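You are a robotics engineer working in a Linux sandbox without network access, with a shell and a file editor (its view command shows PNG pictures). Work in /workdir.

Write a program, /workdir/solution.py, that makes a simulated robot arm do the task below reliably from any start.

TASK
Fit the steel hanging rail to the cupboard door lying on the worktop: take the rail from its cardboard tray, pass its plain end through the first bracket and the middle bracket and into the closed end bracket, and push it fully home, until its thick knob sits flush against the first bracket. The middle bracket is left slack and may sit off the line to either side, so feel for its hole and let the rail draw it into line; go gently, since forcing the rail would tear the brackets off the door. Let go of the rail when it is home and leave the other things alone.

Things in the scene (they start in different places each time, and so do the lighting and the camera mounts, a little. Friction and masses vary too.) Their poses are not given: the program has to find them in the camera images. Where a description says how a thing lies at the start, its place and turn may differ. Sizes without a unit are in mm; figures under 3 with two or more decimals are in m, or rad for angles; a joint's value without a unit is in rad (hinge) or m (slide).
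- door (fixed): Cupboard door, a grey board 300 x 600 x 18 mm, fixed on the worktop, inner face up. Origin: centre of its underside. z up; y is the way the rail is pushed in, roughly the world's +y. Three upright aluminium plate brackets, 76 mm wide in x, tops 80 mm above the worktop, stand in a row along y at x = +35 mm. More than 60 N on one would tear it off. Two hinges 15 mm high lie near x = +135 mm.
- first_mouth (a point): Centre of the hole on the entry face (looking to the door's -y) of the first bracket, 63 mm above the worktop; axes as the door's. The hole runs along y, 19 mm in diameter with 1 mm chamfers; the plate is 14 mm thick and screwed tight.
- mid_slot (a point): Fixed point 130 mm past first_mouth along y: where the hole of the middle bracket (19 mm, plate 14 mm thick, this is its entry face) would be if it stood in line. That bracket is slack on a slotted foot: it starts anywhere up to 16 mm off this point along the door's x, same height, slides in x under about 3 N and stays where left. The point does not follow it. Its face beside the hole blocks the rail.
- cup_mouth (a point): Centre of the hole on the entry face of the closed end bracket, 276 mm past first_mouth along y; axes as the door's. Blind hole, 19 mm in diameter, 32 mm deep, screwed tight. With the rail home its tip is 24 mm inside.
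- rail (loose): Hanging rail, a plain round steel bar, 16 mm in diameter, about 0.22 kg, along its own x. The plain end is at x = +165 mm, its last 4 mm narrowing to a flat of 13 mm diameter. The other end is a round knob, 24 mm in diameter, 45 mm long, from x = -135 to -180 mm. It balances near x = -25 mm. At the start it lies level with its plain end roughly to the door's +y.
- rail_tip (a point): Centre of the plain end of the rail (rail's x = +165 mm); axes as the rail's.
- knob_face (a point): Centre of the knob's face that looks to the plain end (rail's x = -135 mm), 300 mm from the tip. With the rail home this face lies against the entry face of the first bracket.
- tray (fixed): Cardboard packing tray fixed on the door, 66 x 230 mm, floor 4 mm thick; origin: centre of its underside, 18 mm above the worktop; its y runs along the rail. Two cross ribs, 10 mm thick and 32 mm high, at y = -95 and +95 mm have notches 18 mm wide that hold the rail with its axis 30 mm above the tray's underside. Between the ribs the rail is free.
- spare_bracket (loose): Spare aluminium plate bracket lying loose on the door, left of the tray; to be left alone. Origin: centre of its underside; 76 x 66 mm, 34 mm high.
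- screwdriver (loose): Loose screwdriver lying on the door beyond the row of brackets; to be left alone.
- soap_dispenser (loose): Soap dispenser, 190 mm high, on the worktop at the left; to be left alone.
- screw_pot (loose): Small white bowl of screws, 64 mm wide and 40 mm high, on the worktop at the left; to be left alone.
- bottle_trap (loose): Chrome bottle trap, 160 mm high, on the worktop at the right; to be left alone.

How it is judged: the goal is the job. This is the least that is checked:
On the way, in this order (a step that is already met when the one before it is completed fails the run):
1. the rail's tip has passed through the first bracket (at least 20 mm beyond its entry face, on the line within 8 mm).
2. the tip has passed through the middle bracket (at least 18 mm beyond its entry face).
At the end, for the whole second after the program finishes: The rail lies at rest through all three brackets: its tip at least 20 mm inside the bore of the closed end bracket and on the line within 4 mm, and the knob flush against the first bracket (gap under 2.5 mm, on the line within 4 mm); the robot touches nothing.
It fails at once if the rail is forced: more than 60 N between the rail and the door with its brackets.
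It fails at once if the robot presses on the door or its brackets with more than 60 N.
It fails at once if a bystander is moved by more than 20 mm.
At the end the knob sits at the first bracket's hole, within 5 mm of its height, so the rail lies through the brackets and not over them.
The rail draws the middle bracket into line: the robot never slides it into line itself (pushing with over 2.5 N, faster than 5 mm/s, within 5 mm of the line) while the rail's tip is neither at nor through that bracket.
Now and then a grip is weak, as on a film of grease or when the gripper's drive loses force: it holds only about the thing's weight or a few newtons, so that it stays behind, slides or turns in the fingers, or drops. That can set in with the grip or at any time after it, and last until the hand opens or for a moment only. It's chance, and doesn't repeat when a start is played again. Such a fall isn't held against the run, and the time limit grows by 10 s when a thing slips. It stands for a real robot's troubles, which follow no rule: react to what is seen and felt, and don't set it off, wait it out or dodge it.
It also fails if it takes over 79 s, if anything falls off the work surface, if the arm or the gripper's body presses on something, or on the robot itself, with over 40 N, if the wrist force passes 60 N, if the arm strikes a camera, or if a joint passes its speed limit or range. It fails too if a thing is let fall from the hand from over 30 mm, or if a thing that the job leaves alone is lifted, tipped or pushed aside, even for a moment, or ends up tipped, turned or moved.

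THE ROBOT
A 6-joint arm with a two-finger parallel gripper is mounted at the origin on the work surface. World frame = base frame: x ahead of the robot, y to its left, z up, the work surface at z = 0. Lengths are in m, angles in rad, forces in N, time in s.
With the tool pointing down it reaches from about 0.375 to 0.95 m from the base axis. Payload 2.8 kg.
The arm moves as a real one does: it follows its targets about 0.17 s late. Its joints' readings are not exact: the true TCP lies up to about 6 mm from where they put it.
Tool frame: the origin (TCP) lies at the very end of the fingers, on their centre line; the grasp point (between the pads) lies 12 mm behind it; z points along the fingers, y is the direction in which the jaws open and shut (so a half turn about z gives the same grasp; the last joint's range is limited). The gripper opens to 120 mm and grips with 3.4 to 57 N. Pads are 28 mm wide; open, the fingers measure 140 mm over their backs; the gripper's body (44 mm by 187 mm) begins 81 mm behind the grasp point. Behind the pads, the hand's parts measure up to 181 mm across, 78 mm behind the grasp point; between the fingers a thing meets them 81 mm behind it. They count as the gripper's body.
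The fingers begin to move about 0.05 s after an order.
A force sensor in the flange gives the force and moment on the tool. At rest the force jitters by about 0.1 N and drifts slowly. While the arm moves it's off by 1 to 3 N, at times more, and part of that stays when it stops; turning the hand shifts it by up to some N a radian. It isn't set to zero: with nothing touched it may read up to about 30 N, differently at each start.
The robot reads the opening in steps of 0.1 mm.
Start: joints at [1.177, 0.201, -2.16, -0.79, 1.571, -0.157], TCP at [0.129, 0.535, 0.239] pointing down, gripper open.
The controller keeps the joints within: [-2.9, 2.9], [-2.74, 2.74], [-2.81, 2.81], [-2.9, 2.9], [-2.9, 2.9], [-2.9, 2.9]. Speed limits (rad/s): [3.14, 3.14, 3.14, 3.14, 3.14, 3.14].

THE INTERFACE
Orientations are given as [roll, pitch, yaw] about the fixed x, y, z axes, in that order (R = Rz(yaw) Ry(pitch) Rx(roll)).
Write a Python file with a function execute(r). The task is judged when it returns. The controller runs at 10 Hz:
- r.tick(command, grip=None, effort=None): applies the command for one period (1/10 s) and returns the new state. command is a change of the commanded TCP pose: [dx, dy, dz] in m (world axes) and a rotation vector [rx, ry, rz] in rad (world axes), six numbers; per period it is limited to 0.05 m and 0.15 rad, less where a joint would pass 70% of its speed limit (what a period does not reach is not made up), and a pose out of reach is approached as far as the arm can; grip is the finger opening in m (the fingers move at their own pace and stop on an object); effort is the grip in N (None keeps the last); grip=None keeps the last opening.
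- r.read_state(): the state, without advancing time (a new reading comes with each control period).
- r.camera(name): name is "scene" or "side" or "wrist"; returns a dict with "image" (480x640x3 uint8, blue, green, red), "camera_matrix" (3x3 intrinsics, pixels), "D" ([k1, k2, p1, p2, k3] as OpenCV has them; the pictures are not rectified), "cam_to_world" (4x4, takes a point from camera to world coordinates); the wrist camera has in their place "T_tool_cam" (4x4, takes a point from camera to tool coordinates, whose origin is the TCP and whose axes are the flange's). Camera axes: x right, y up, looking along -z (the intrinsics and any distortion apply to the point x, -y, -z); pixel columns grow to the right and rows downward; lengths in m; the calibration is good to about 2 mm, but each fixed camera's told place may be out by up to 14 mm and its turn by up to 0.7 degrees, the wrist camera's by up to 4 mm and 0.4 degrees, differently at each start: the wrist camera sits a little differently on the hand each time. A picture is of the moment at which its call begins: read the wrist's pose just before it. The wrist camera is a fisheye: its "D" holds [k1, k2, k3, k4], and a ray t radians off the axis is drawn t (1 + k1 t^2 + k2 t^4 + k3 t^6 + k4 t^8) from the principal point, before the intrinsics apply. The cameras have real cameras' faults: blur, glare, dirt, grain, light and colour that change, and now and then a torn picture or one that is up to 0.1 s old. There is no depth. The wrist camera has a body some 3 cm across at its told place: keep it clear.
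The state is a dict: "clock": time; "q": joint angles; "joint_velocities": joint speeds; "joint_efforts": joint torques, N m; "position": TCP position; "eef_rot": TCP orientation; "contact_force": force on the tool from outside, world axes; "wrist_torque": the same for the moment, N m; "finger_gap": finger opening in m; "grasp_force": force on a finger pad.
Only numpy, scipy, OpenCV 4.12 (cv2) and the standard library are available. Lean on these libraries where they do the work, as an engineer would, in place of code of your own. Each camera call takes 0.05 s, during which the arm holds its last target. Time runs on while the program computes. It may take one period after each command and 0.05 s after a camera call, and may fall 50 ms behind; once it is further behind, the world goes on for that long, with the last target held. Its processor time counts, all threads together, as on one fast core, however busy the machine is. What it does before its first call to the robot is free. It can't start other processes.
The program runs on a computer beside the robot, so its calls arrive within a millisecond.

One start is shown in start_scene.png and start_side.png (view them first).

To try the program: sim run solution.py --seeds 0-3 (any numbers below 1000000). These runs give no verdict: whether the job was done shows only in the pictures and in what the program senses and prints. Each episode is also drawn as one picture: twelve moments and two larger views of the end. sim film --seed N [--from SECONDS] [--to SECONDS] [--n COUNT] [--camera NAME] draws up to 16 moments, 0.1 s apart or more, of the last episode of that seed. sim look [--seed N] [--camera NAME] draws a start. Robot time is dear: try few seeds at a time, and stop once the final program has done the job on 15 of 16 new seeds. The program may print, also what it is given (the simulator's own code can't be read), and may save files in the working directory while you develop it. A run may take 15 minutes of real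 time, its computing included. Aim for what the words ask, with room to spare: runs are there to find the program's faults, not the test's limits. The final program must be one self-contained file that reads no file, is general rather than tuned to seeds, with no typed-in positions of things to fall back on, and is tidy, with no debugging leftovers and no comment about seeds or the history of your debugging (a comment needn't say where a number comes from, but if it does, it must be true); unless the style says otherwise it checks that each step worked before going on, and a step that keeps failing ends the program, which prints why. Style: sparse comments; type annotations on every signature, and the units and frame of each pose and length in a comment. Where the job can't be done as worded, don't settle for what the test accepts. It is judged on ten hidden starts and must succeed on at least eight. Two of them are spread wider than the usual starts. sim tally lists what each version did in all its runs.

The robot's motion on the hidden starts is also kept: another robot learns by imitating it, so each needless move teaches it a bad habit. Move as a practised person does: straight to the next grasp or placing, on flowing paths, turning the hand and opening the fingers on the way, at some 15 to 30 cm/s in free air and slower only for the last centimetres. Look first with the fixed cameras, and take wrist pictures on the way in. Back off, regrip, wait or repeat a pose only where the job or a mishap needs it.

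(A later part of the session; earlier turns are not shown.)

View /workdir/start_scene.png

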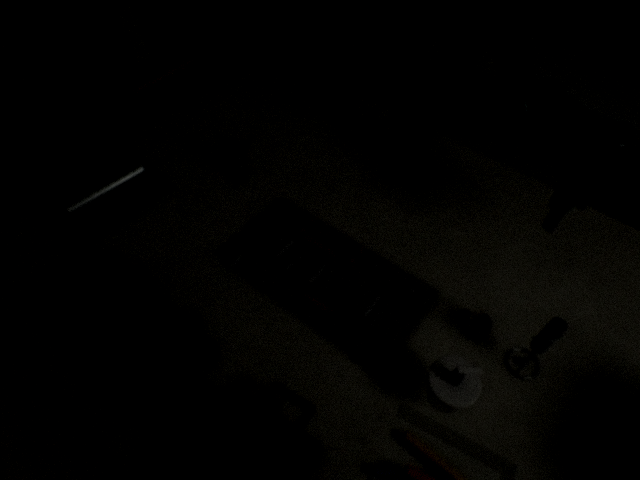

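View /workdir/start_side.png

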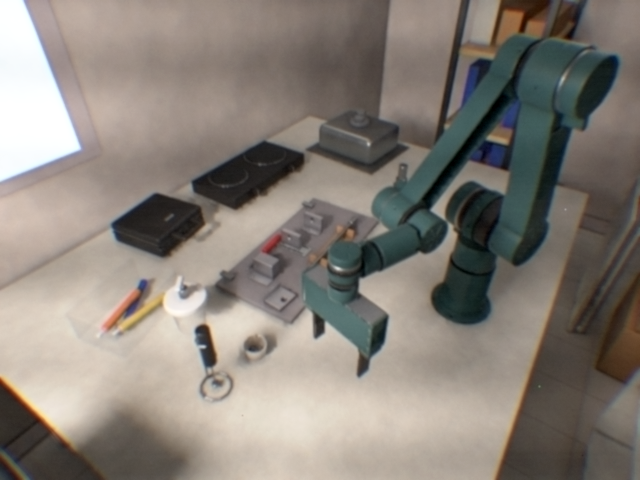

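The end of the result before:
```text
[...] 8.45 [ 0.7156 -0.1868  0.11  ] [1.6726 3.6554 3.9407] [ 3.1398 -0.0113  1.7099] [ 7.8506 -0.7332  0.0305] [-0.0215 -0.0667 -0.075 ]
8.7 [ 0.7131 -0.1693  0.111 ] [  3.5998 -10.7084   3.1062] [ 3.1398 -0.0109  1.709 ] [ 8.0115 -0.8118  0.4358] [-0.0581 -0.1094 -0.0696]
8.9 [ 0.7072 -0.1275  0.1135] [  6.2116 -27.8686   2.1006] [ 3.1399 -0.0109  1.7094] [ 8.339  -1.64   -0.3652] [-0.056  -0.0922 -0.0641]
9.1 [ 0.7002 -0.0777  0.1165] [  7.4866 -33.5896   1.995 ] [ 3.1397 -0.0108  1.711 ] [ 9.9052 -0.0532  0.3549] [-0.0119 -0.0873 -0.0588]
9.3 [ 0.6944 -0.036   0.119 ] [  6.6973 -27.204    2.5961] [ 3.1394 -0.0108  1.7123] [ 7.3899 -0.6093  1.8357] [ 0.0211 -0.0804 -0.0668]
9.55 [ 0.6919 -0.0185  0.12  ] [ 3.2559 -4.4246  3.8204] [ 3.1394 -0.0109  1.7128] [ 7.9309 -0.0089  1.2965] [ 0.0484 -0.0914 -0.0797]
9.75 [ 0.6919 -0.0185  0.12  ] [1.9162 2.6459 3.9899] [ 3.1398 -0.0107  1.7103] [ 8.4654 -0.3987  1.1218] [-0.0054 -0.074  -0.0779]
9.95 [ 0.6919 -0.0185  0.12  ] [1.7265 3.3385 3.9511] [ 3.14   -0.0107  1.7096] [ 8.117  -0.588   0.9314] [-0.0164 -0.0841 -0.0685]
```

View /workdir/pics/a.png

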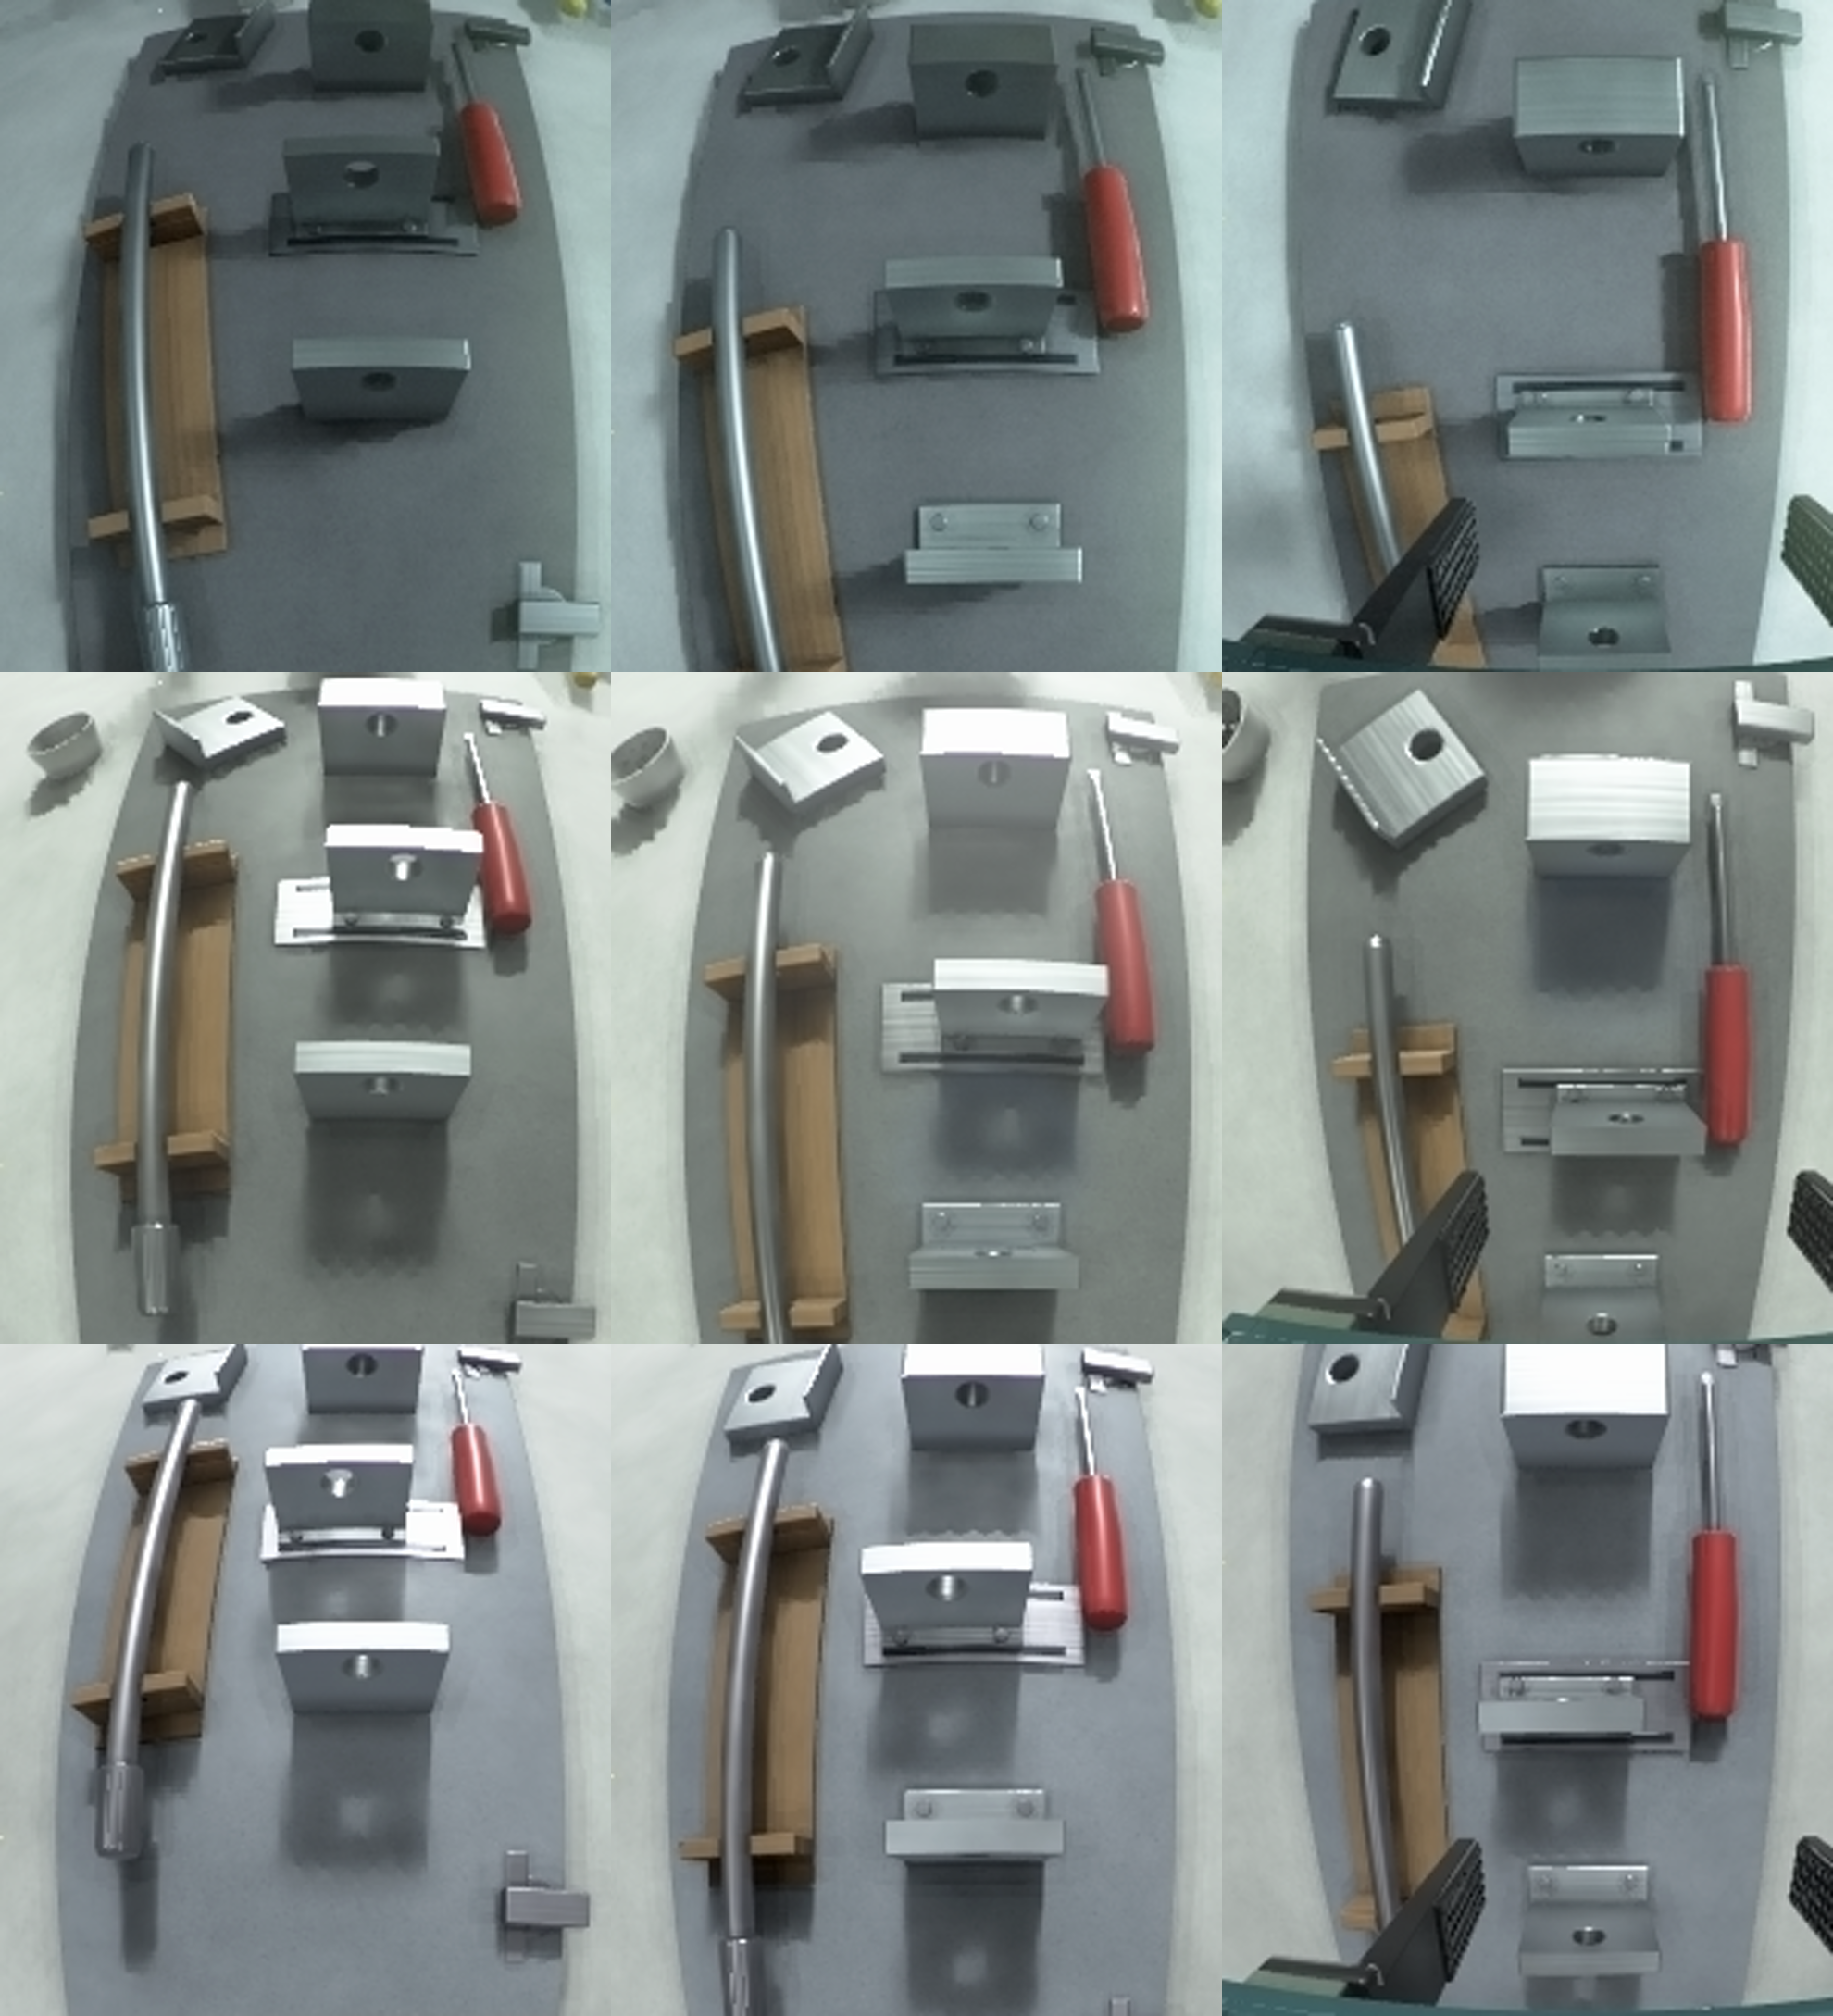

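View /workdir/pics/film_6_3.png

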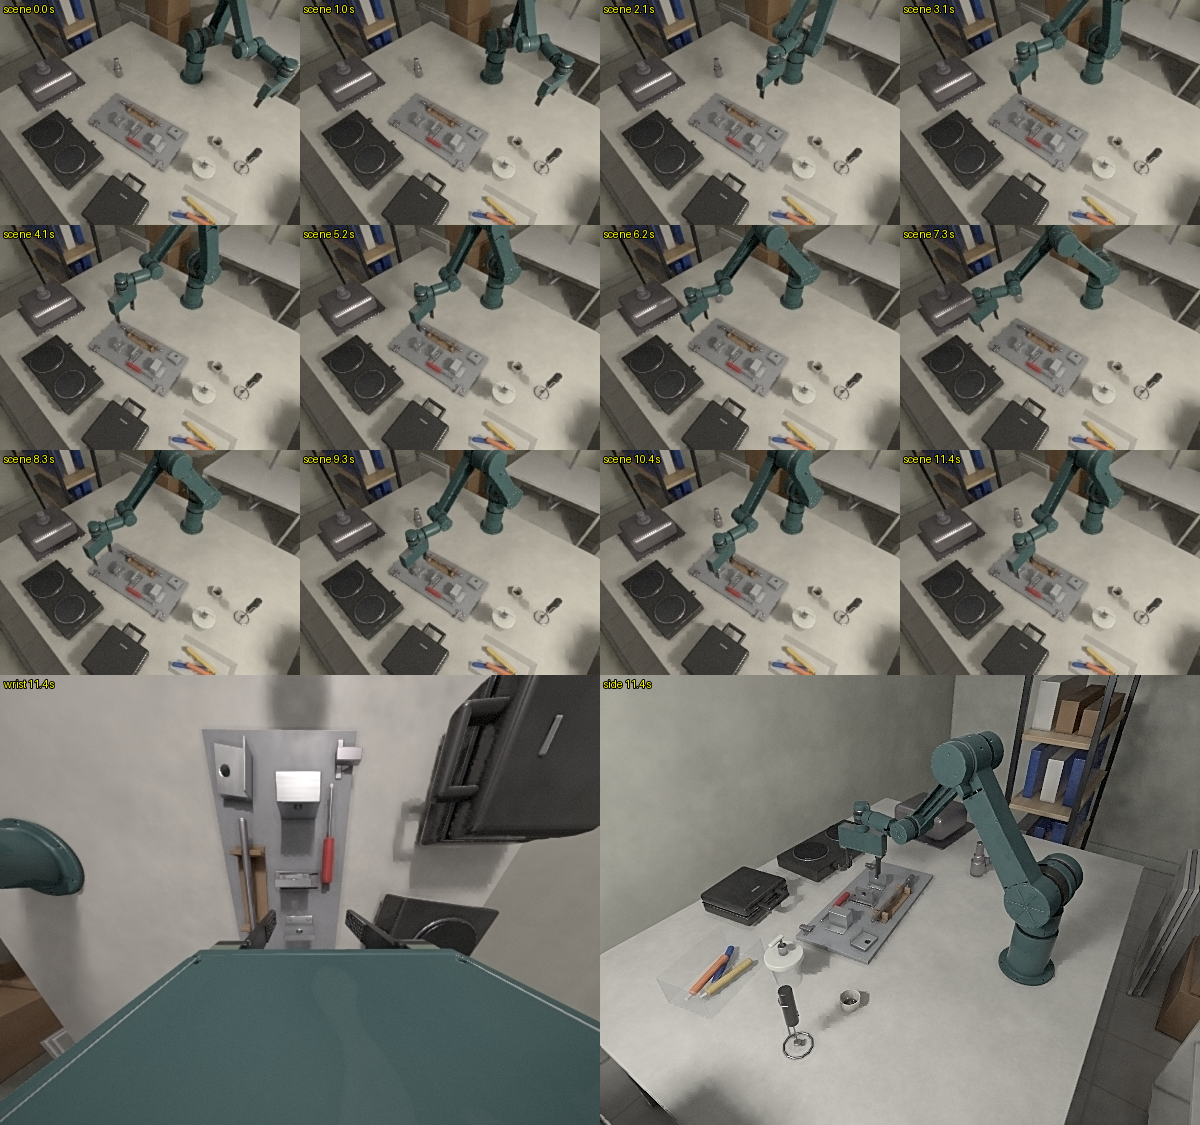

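```bash
cd /workdir; cat > v4.py <<'E'
import pickle,glob,cv2,numpy as np
from scipy.spatial.transform import Rotation as Ro
def fish(c,p):
    x,y,z=p[...,0],-p[...,1],-p[...,2];r=np.hypot(x,y)+1e-12;t=np.arctan2(r,z);D=c['D'];K=c['camera_matrix']
    k=t*(1+D[0]*t**2+D[1]*t**4)/r
    return np.stack([K[0,0]*x*k+K[0,2],K[1,1]*y*k+K[1,2]],-1).astype(np.float32)
if __name__=='__main__':
  rows=[]
  for f in sorted(glob.glob('data/p1*')):
    d=pickle.load(open(f,'rb'))
    c=[c for c in d['w'] if c['tag']=='still'][2]
    im=cv2.resize(c['image'][235:335,200:480],None,fx=6,fy=6,interpolation=cv2.INTER_CUBIC)
    im=(255*(im/255.)**.6).astype(np.uint8)
    T=c['T_tool_cam']
    for sy in(-1,1):
      for x in(-.014,.014):
        for z in (0,-.012,-.024,-.04,-.06):
          for y in (.06,.07):
            u=fish(c,(np.array([x,sy*y,z])-T[:3,3])@T[:3,:3]);cv2.circle(im,tuple(((u-[200,235]+.5)*6).astype(int)),2,(0,0,255) if y==.06 else (0,255,0),-1)
    for y in np.linspace(-.0935,.0935,15):
        u=fish(c,(np.array([.022,y,-.093])-T[:3,3])@T[:3,:3]);cv2.circle(im,tuple(((u-[200,235]+.5)*6).astype(int)),2,(255,0,255),-1)
    rows.append(im)
  cv2.imwrite('pics/a.png',np.vstack(rows[:3]))
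E
python3 v4.py
```

View /workdir/pics/a.png

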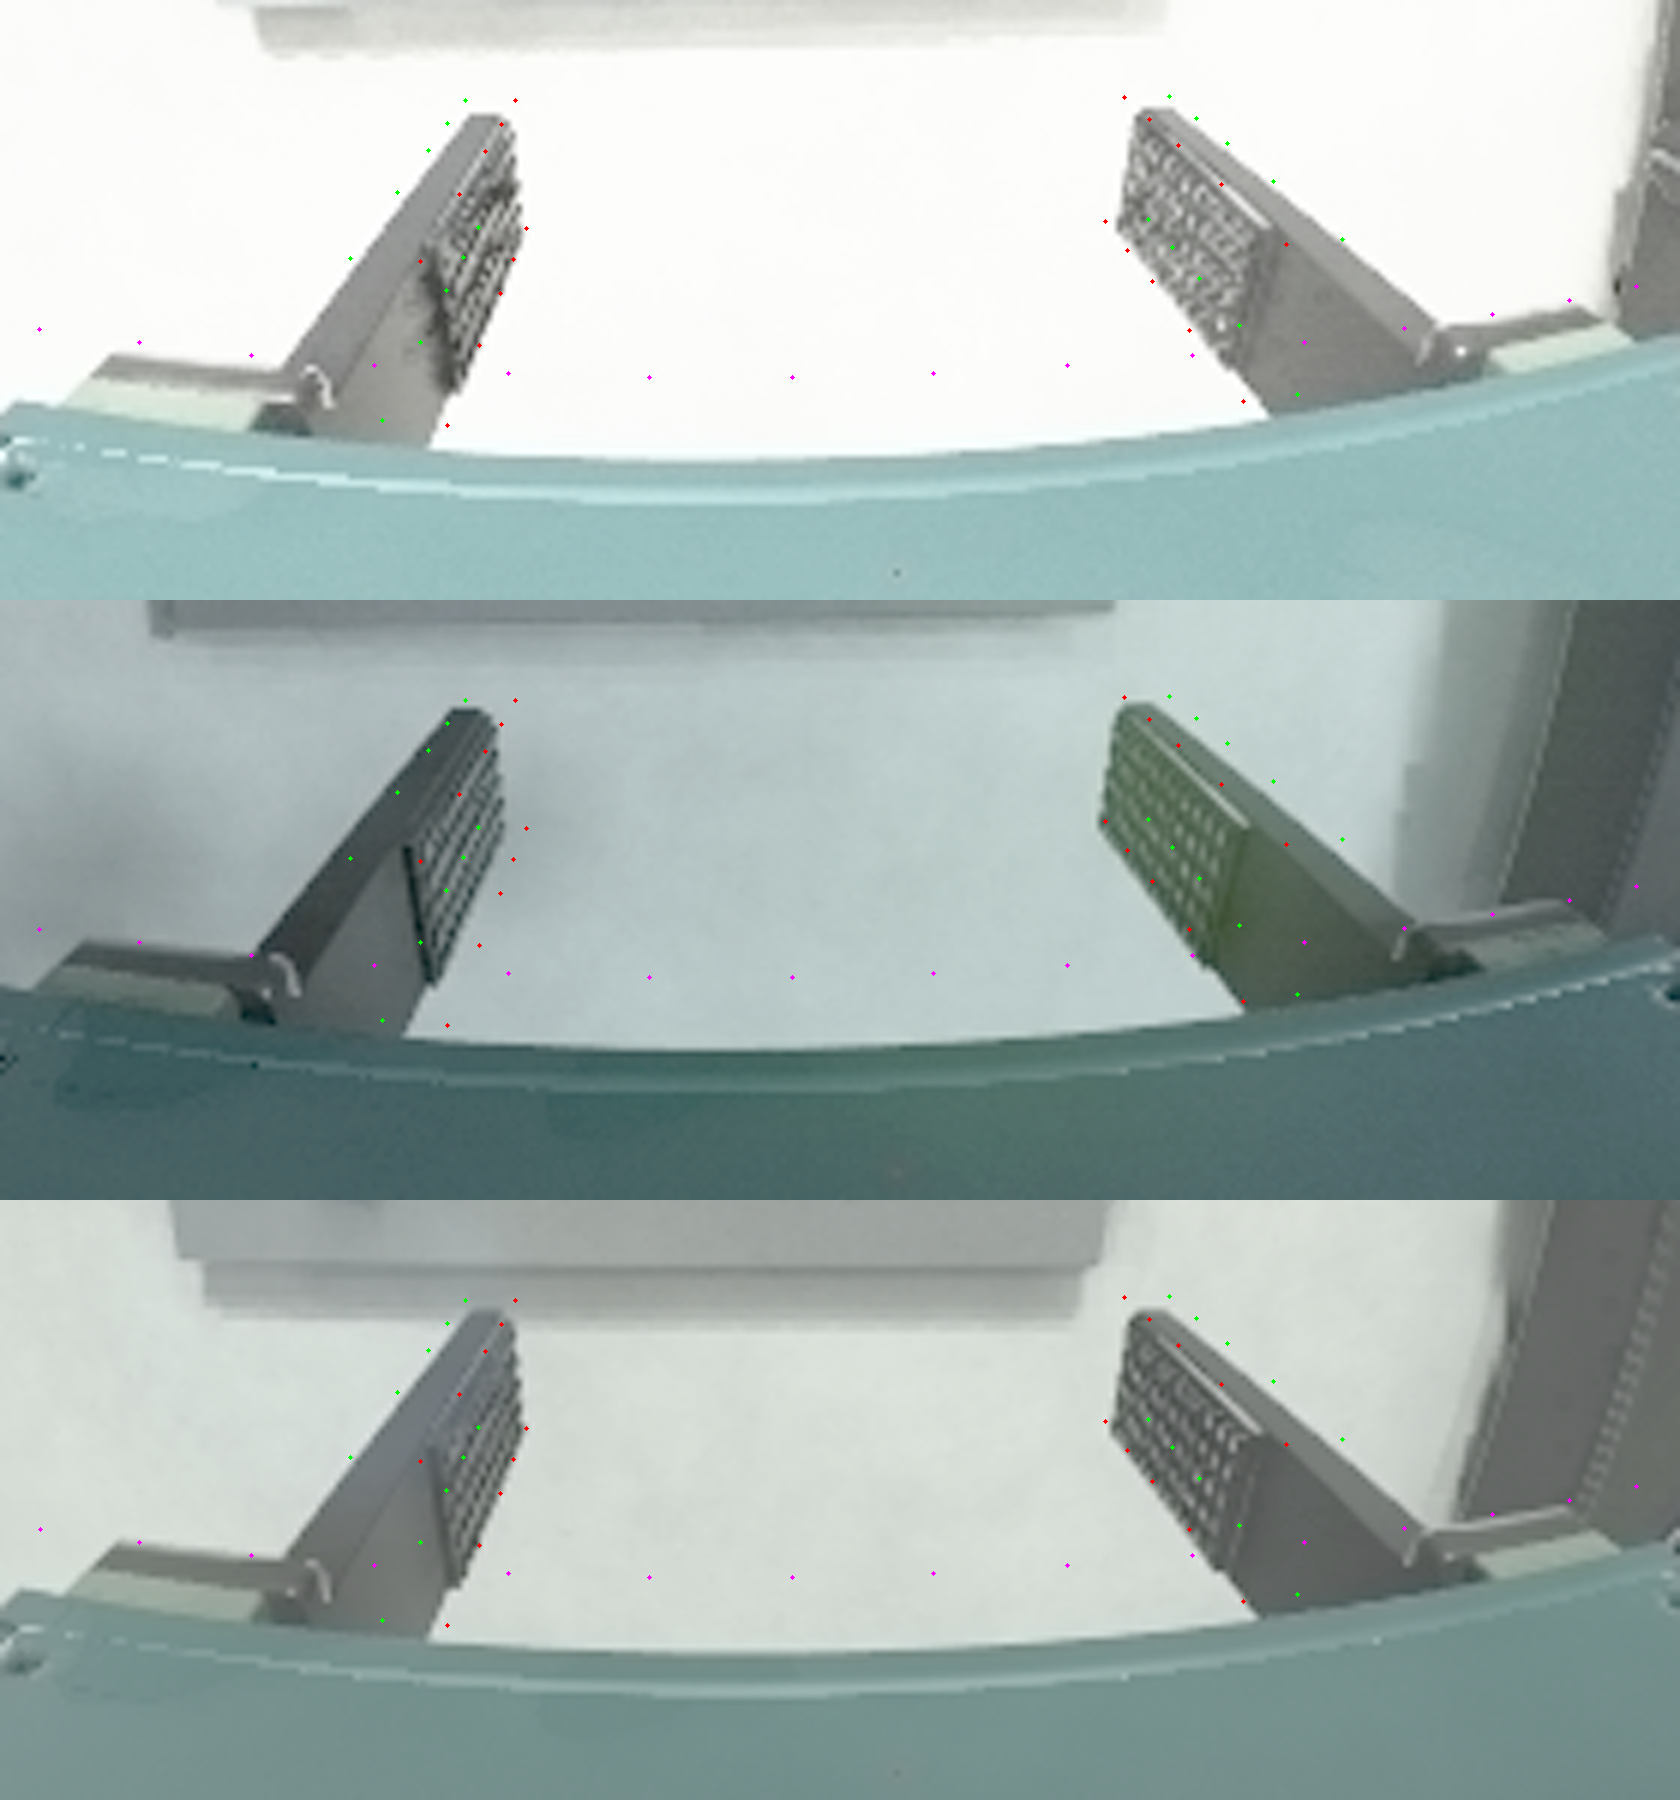

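```bash
cd /workdir; cat > vis0.py <<'E'
import numpy as np, cv2
from scipy.spatial.transform import Rotation as Ro
def pose(p,rv):
    T=np.eye(4);T[:3,:3]=cv2.Rodrigues(np.asarray(rv,float))[0];T[:3,3]=p;return T
def tool(s):
    T=np.eye(4);T[:3,:3]=Ro.from_euler('xyz',s['eef_rot']).as_matrix();T[:3,3]=s['position'];return T
def ap(T,P): return P@T[:3,:3].T+T[:3,3]
def fish(c,p):
    x,y,z=p[...,0],-p[...,1],-p[...,2];r=np.hypot(x,y)+1e-12;t=np.arctan2(r,z);D=c['D'];K=c['camera_matrix']
    k=t*(1+D[0]*t**2+D[1]*t**4)/r
    return np.stack([K[0,0]*x*k+K[0,2],K[1,1]*y*k+K[1,2]],-1)
def line(a,b,n):
    p=np.linspace(a,b,n+1);return np.stack([p[:-1],p[1:]],1)
def box_edges(lo,hi,eye,step=.016,n=None):
    out=[];lo=np.array(lo);hi=np.array(hi);B=(lo,hi)
    for ax in range(3):
        u,v=[k for k in range(3) if k!=ax]
        for i in(0,1):
            for j in(0,1):
                a=np.zeros(3);a[u]=B[i][u];a[v]=B[j][v];b=a.copy();a[ax]=lo[ax];b[ax]=hi[ax]
                out.append(line(a,b,n[ax]))
    return np.concatenate(out)
def hidden(P,eye,boxes):
    d=eye-P;d=d+1e-9
    t1=(boxes[None,:,0]+4e-4-P[:,None])/d[:,None];t2=(boxes[None,:,1]-4e-4-P[:,None])/d[:,None]
    a=np.minimum(t1,t2).max(2);b=np.maximum(t1,t2).min(2)
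    return ((a<b)&(b>0)&(a<1)).any(1)
def profiles(img,uv,R):
    t=uv[:,1]-uv[:,0];n=np.stack([-t[:,1],t[:,0]],1);n/=np.linalg.norm(n,axis=1,keepdims=True)+1e-9
    off=np.arange(-R-1,R+1.01,.5)
    al=np.linspace(.15,.85,5)
    m=(uv[:,0,None,None]+al[None,:,None,None]*t[:,None,None]+off[None,None,:,None]*n[:,None,None]).astype(np.float32).reshape(-1,len(off),2)
    v=cv2.remap(img,m,None,cv2.INTER_LINEAR,borderMode=cv2.BORDER_REPLICATE).reshape(len(uv),5,-1,3).mean(1)
    g=v[:,3:-1]-v[:,1:-3]
    mag=np.sqrt((g*g).mean(2))
    return n,off[2:-2],mag,v[:,2:-2].mean(2)
def fit(c,model,th,prior,sig,Rs,keep):
    img=c['img'];W=np.diag(1/np.asarray(sig)**2)
    for R in Rs:
        uv=fish(c,model(th)[keep]);n,off,mag,lev=profiles(img,uv,R);mid=uv.mean(1)
        J=np.stack([((fish(c,model(th+e*1e-5)[keep]).mean(1)-mid)*n).sum(1)/1e-5 for e in np.eye(len(th))],1)
        a,b,d=mag[:,:-2],mag[:,1:-1],mag[:,2:]
        pk=(b>a)&(b>=d);pos=off[1:-1]+.25*(a-d)/np.minimum(a-2*b+d,-1e-6)
        rel=b/(lev[:,1:-1]*.03+2);st=pk*rel**2/(1+rel**2)*np.sqrt(b/(b.max(1,keepdims=True)+1e-6))
        dl=np.zeros(len(th))
        for s in np.geomspace(R/2,max(.5,R/6),6):
            e=pos-(J@dl)[:,None];w=st*np.exp(-.5*(e/s)**2);tot=w.sum(1);m=(w*pos).sum(1)/(tot+1e-9);w=tot/(tot+.15)
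            H=(J.T*w)@J/max(s,.7)**2
            dl=np.linalg.solve(H+W,(J.T*w)@m/max(s,.7)**2+W@(prior-th))
        th=th+dl
    return th,np.linalg.inv(H+W),w,m-J@dl
E
cat > cal.py <<'E'
from vis0 import *
import pickle,glob,time
np.set_printoptions(precision=2,suppress=True,linewidth=170)
def geom(m,y0,cupT):
    bx=np.array([[[-.15,-.3,0],[.15,.3,.018]],[[-.003,y0,.018],[.073,y0+.014,.08]],[[-.003+m,y0+.13,.026],[.073+m,y0+.144,.08]],[[-.003,y0+.276,.018],[.073,y0+.276+cupT,.08]]])
    E=[line([x,-.3,.018],[x,.3,.018],24) for x in(-.15,.15)]+[line([-.15,y,.018],[.15,y,.018],12) for y in(-.3,.3)]
    for b,ny in zip(bx[1:],(1,1,2)):E.append(box_edges(b[0],b[1],None,n=(5,ny,3)))
    a=np.linspace(0,2*np.pi,11)
    for x,y in((0,0),(m,.13),(0,.276)):
        p=np.stack([.035+x+.0102*np.cos(a),a*0+y0+y,.063+.0102*np.sin(a)],1);E.append(np.stack([p[:-1],p[1:]],1))
    return np.concatenate(E),bx
def grip(g):
    return np.array([[[-.2,-.11,-.3],[.021,.11,-.095]],[[-.016,g/2-.002,-.1],[.016,g/2+.012,.002]],[[-.016,-g/2-.012,-.1],[.016,-g/2+.002,.002]]])
rows=[]
for f in sorted(glob.glob('data/p1*')):
    d=pickle.load(open(f,'rb'));x,y,yaw=d['door'];th=np.array([x,y,0,0,0,yaw,0,-.118,.04]);row=[]
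    for k,c in enumerate(d['w']):
        if c['tag']!='still':continue
        c['img']=c['image'].astype(np.float32);Tt=tool(c['s']);Tc=Tt@c['T_tool_cam'];Ti=np.linalg.inv(Tc)
        D=lambda th:pose(th[:3],[th[3],th[4],0])@pose([0,0,0],[0,0,th[5]])
        model=lambda th:ap(Ti@D(th),geom(*th[6:])[0])
        for Rs in((14,8),(5,3),(3,2)) if k==1 else ((5,3),(3,2)):
            E,bx=geom(*th[6:]);P=E.mean(1);eye=ap(np.linalg.inv(D(th)),Tc[:3,3])
            keep=~hidden(P,eye,bx)&~hidden(ap(np.linalg.inv(Tt)@D(th),P),c['T_tool_cam'][:3,3],grip(.12))
            uv=fish(c,model(th));keep&=(uv[:,:,1].min(1)>3)&(np.linalg.norm(uv[:,0]-uv[:,1],axis=1)>1.)
            pr=th.copy();pr[2:5]=0
            th,C,w,res=fit(c,model,th,pr,[.02,.02,.004,.006,.006,.04,.01,.004,.003],Rs,keep)
        print(ap(D(th),np.array([.035,th[7],.063]))*1000,np.degrees(th[3:6]),th[6:]*1000,'sd',np.sqrt(np.diag(C))[:7]*1000,w.mean().round(2))
        im=cv2.resize(c['image'][:320,200:420],None,fx=2.2,fy=2.2,interpolation=cv2.INTER_CUBIC)
        for u,ww in zip(fish(c,model(th)[keep]).mean(1),w):cv2.circle(im,tuple(((u-[200,0]+.5)*2.2*8-4).astype(int)),8,(0,255,0) if ww>.5 else (0,0,255),-1,cv2.LINE_AA,3)
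        row.append(im)
    rows.append(np.hstack(row));print()
cv2.imwrite('pics/a.png',np.vstack(rows[:2]));cv2.imwrite('pics/b.png',np.vstack(rows[2:]))
E
python3 cal.py
```

View /workdir/pics/b.png

```text
[570.12 -19.1   58.6 ] [ 0.17  0.33 -7.92] [  -2.96 -123.33   39.79] sd [0.35 0.98 0.58 3.84 3.98 2.13 1.11] 0.7
[570.79 -17.31  59.7 ] [-0.13  0.47 -8.02] [  -2.7  -123.05   40.47] sd [0.32 1.2  0.49 2.6  3.44 1.94 0.76] 0.73
[569.77 -16.04  59.87] [ 0.03  0.59 -8.04] [  -3.36 -124.76   40.47] sd [0.23 0.42 0.39 2.01 2.82 1.42 0.47] 0.69
[570.3  -17.56  60.39] [-0.13  0.42 -8.  ] [  -3.03 -125.15   41.72] sd [0.25 0.8  0.32 2.21 2.89 1.53 0.46] 0.69
[572.05 -19.19  61.49] [-0.29  0.38 -8.04] [  -3.41 -124.24   40.41] sd [0.28 0.99 0.41 3.11 2.84 1.75 0.62] 0.71

[585.33  39.4   59.18] [-0.34  0.25  0.65] [  -5.67 -124.05   37.61] sd [0.3  0.92 0.54 3.66 3.79 1.83 1.09] 0.77
[586.26  39.84  59.45] [-0.25  0.44  0.76] [  -6.54 -124.51   39.49] sd [0.24 1.08 0.44 2.49 3.06 1.56 0.75] 0.77
[584.23  40.49  59.25] [-0.01  0.52  0.85] [  -6.81 -123.58   39.49] sd [0.19 0.45 0.35 1.75 2.57 1.23 0.45] 0.78
[584.63  39.16  60.34] [-0.23  0.34  0.77] [  -6.09 -124.83   38.85] sd [0.22 0.78 0.29 1.93 2.73 1.37 0.46] 0.79
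[586.95  37.83  60.63] [-0.14  0.35  0.84] [  -6.4  -123.61   37.87] sd [0.26 0.87 0.46 3.03 2.89 1.71 0.61] 0.76

[598.12  31.66  59.  ] [-0.1   0.15  1.64] [  20.96 -100.02   42.09] sd [0.32 0.93 0.58 3.69 4.12 1.89 1.2 ] 0.65
[597.9   30.15  58.73] [-0.07  0.16  1.6 ] [  23.63 -102.05   44.22] sd [0.27 1.12 0.56 2.96 3.71 1.71 0.96] 0.55
[596.86  27.29  58.68] [-0.14  0.06  1.58] [  25.76 -107.19   44.22] sd [0.23 0.48 0.37 1.87 2.93 1.34 0.71] 0.54
[597.63  29.19  58.9 ] [-0.12  0.12  1.61] [  26.89 -102.96   34.78] sd [0.26 1.   0.35 2.2  3.12 1.44 0.62] 0.52
[598.17  27.93  59.6 ] [-0.18 -0.08  1.55] [  26.57 -103.43   37.28] sd [0.3  0.79 0.46 2.94 3.07 1.81 0.78] 0.65

[681.96 -98.09  59.98] [-0.11  0.29  8.22] [  -0.24 -124.85   39.37] sd [0.31 0.92 0.55 3.61 3.83 1.77 1.16] 0.75
[683.05 -97.4   60.92] [-0.28  0.58  8.23] [ -11.79 -124.53   40.23] sd [0.27 1.2  0.4  2.39 3.02 1.44 0.57] 0.78
[682.27 -97.21  60.44] [-0.11  0.46  8.23] [ -11.99 -125.09   40.23] sd [0.21 0.4  0.39 1.92 2.7  1.31 0.46] 0.83
[683.02 -97.9   60.91] [-0.3   0.4   8.27] [ -11.81 -125.96   43.83] sd [0.22 0.69 0.29 1.84 2.52 1.28 0.43] 0.8
[684.07 -99.02  61.93] [-0.26  0.32  8.23] [ -10.82 -124.41   39.72] sd [0.25 0.9  0.34 2.49 2.49 1.45 0.74] 0.79
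```

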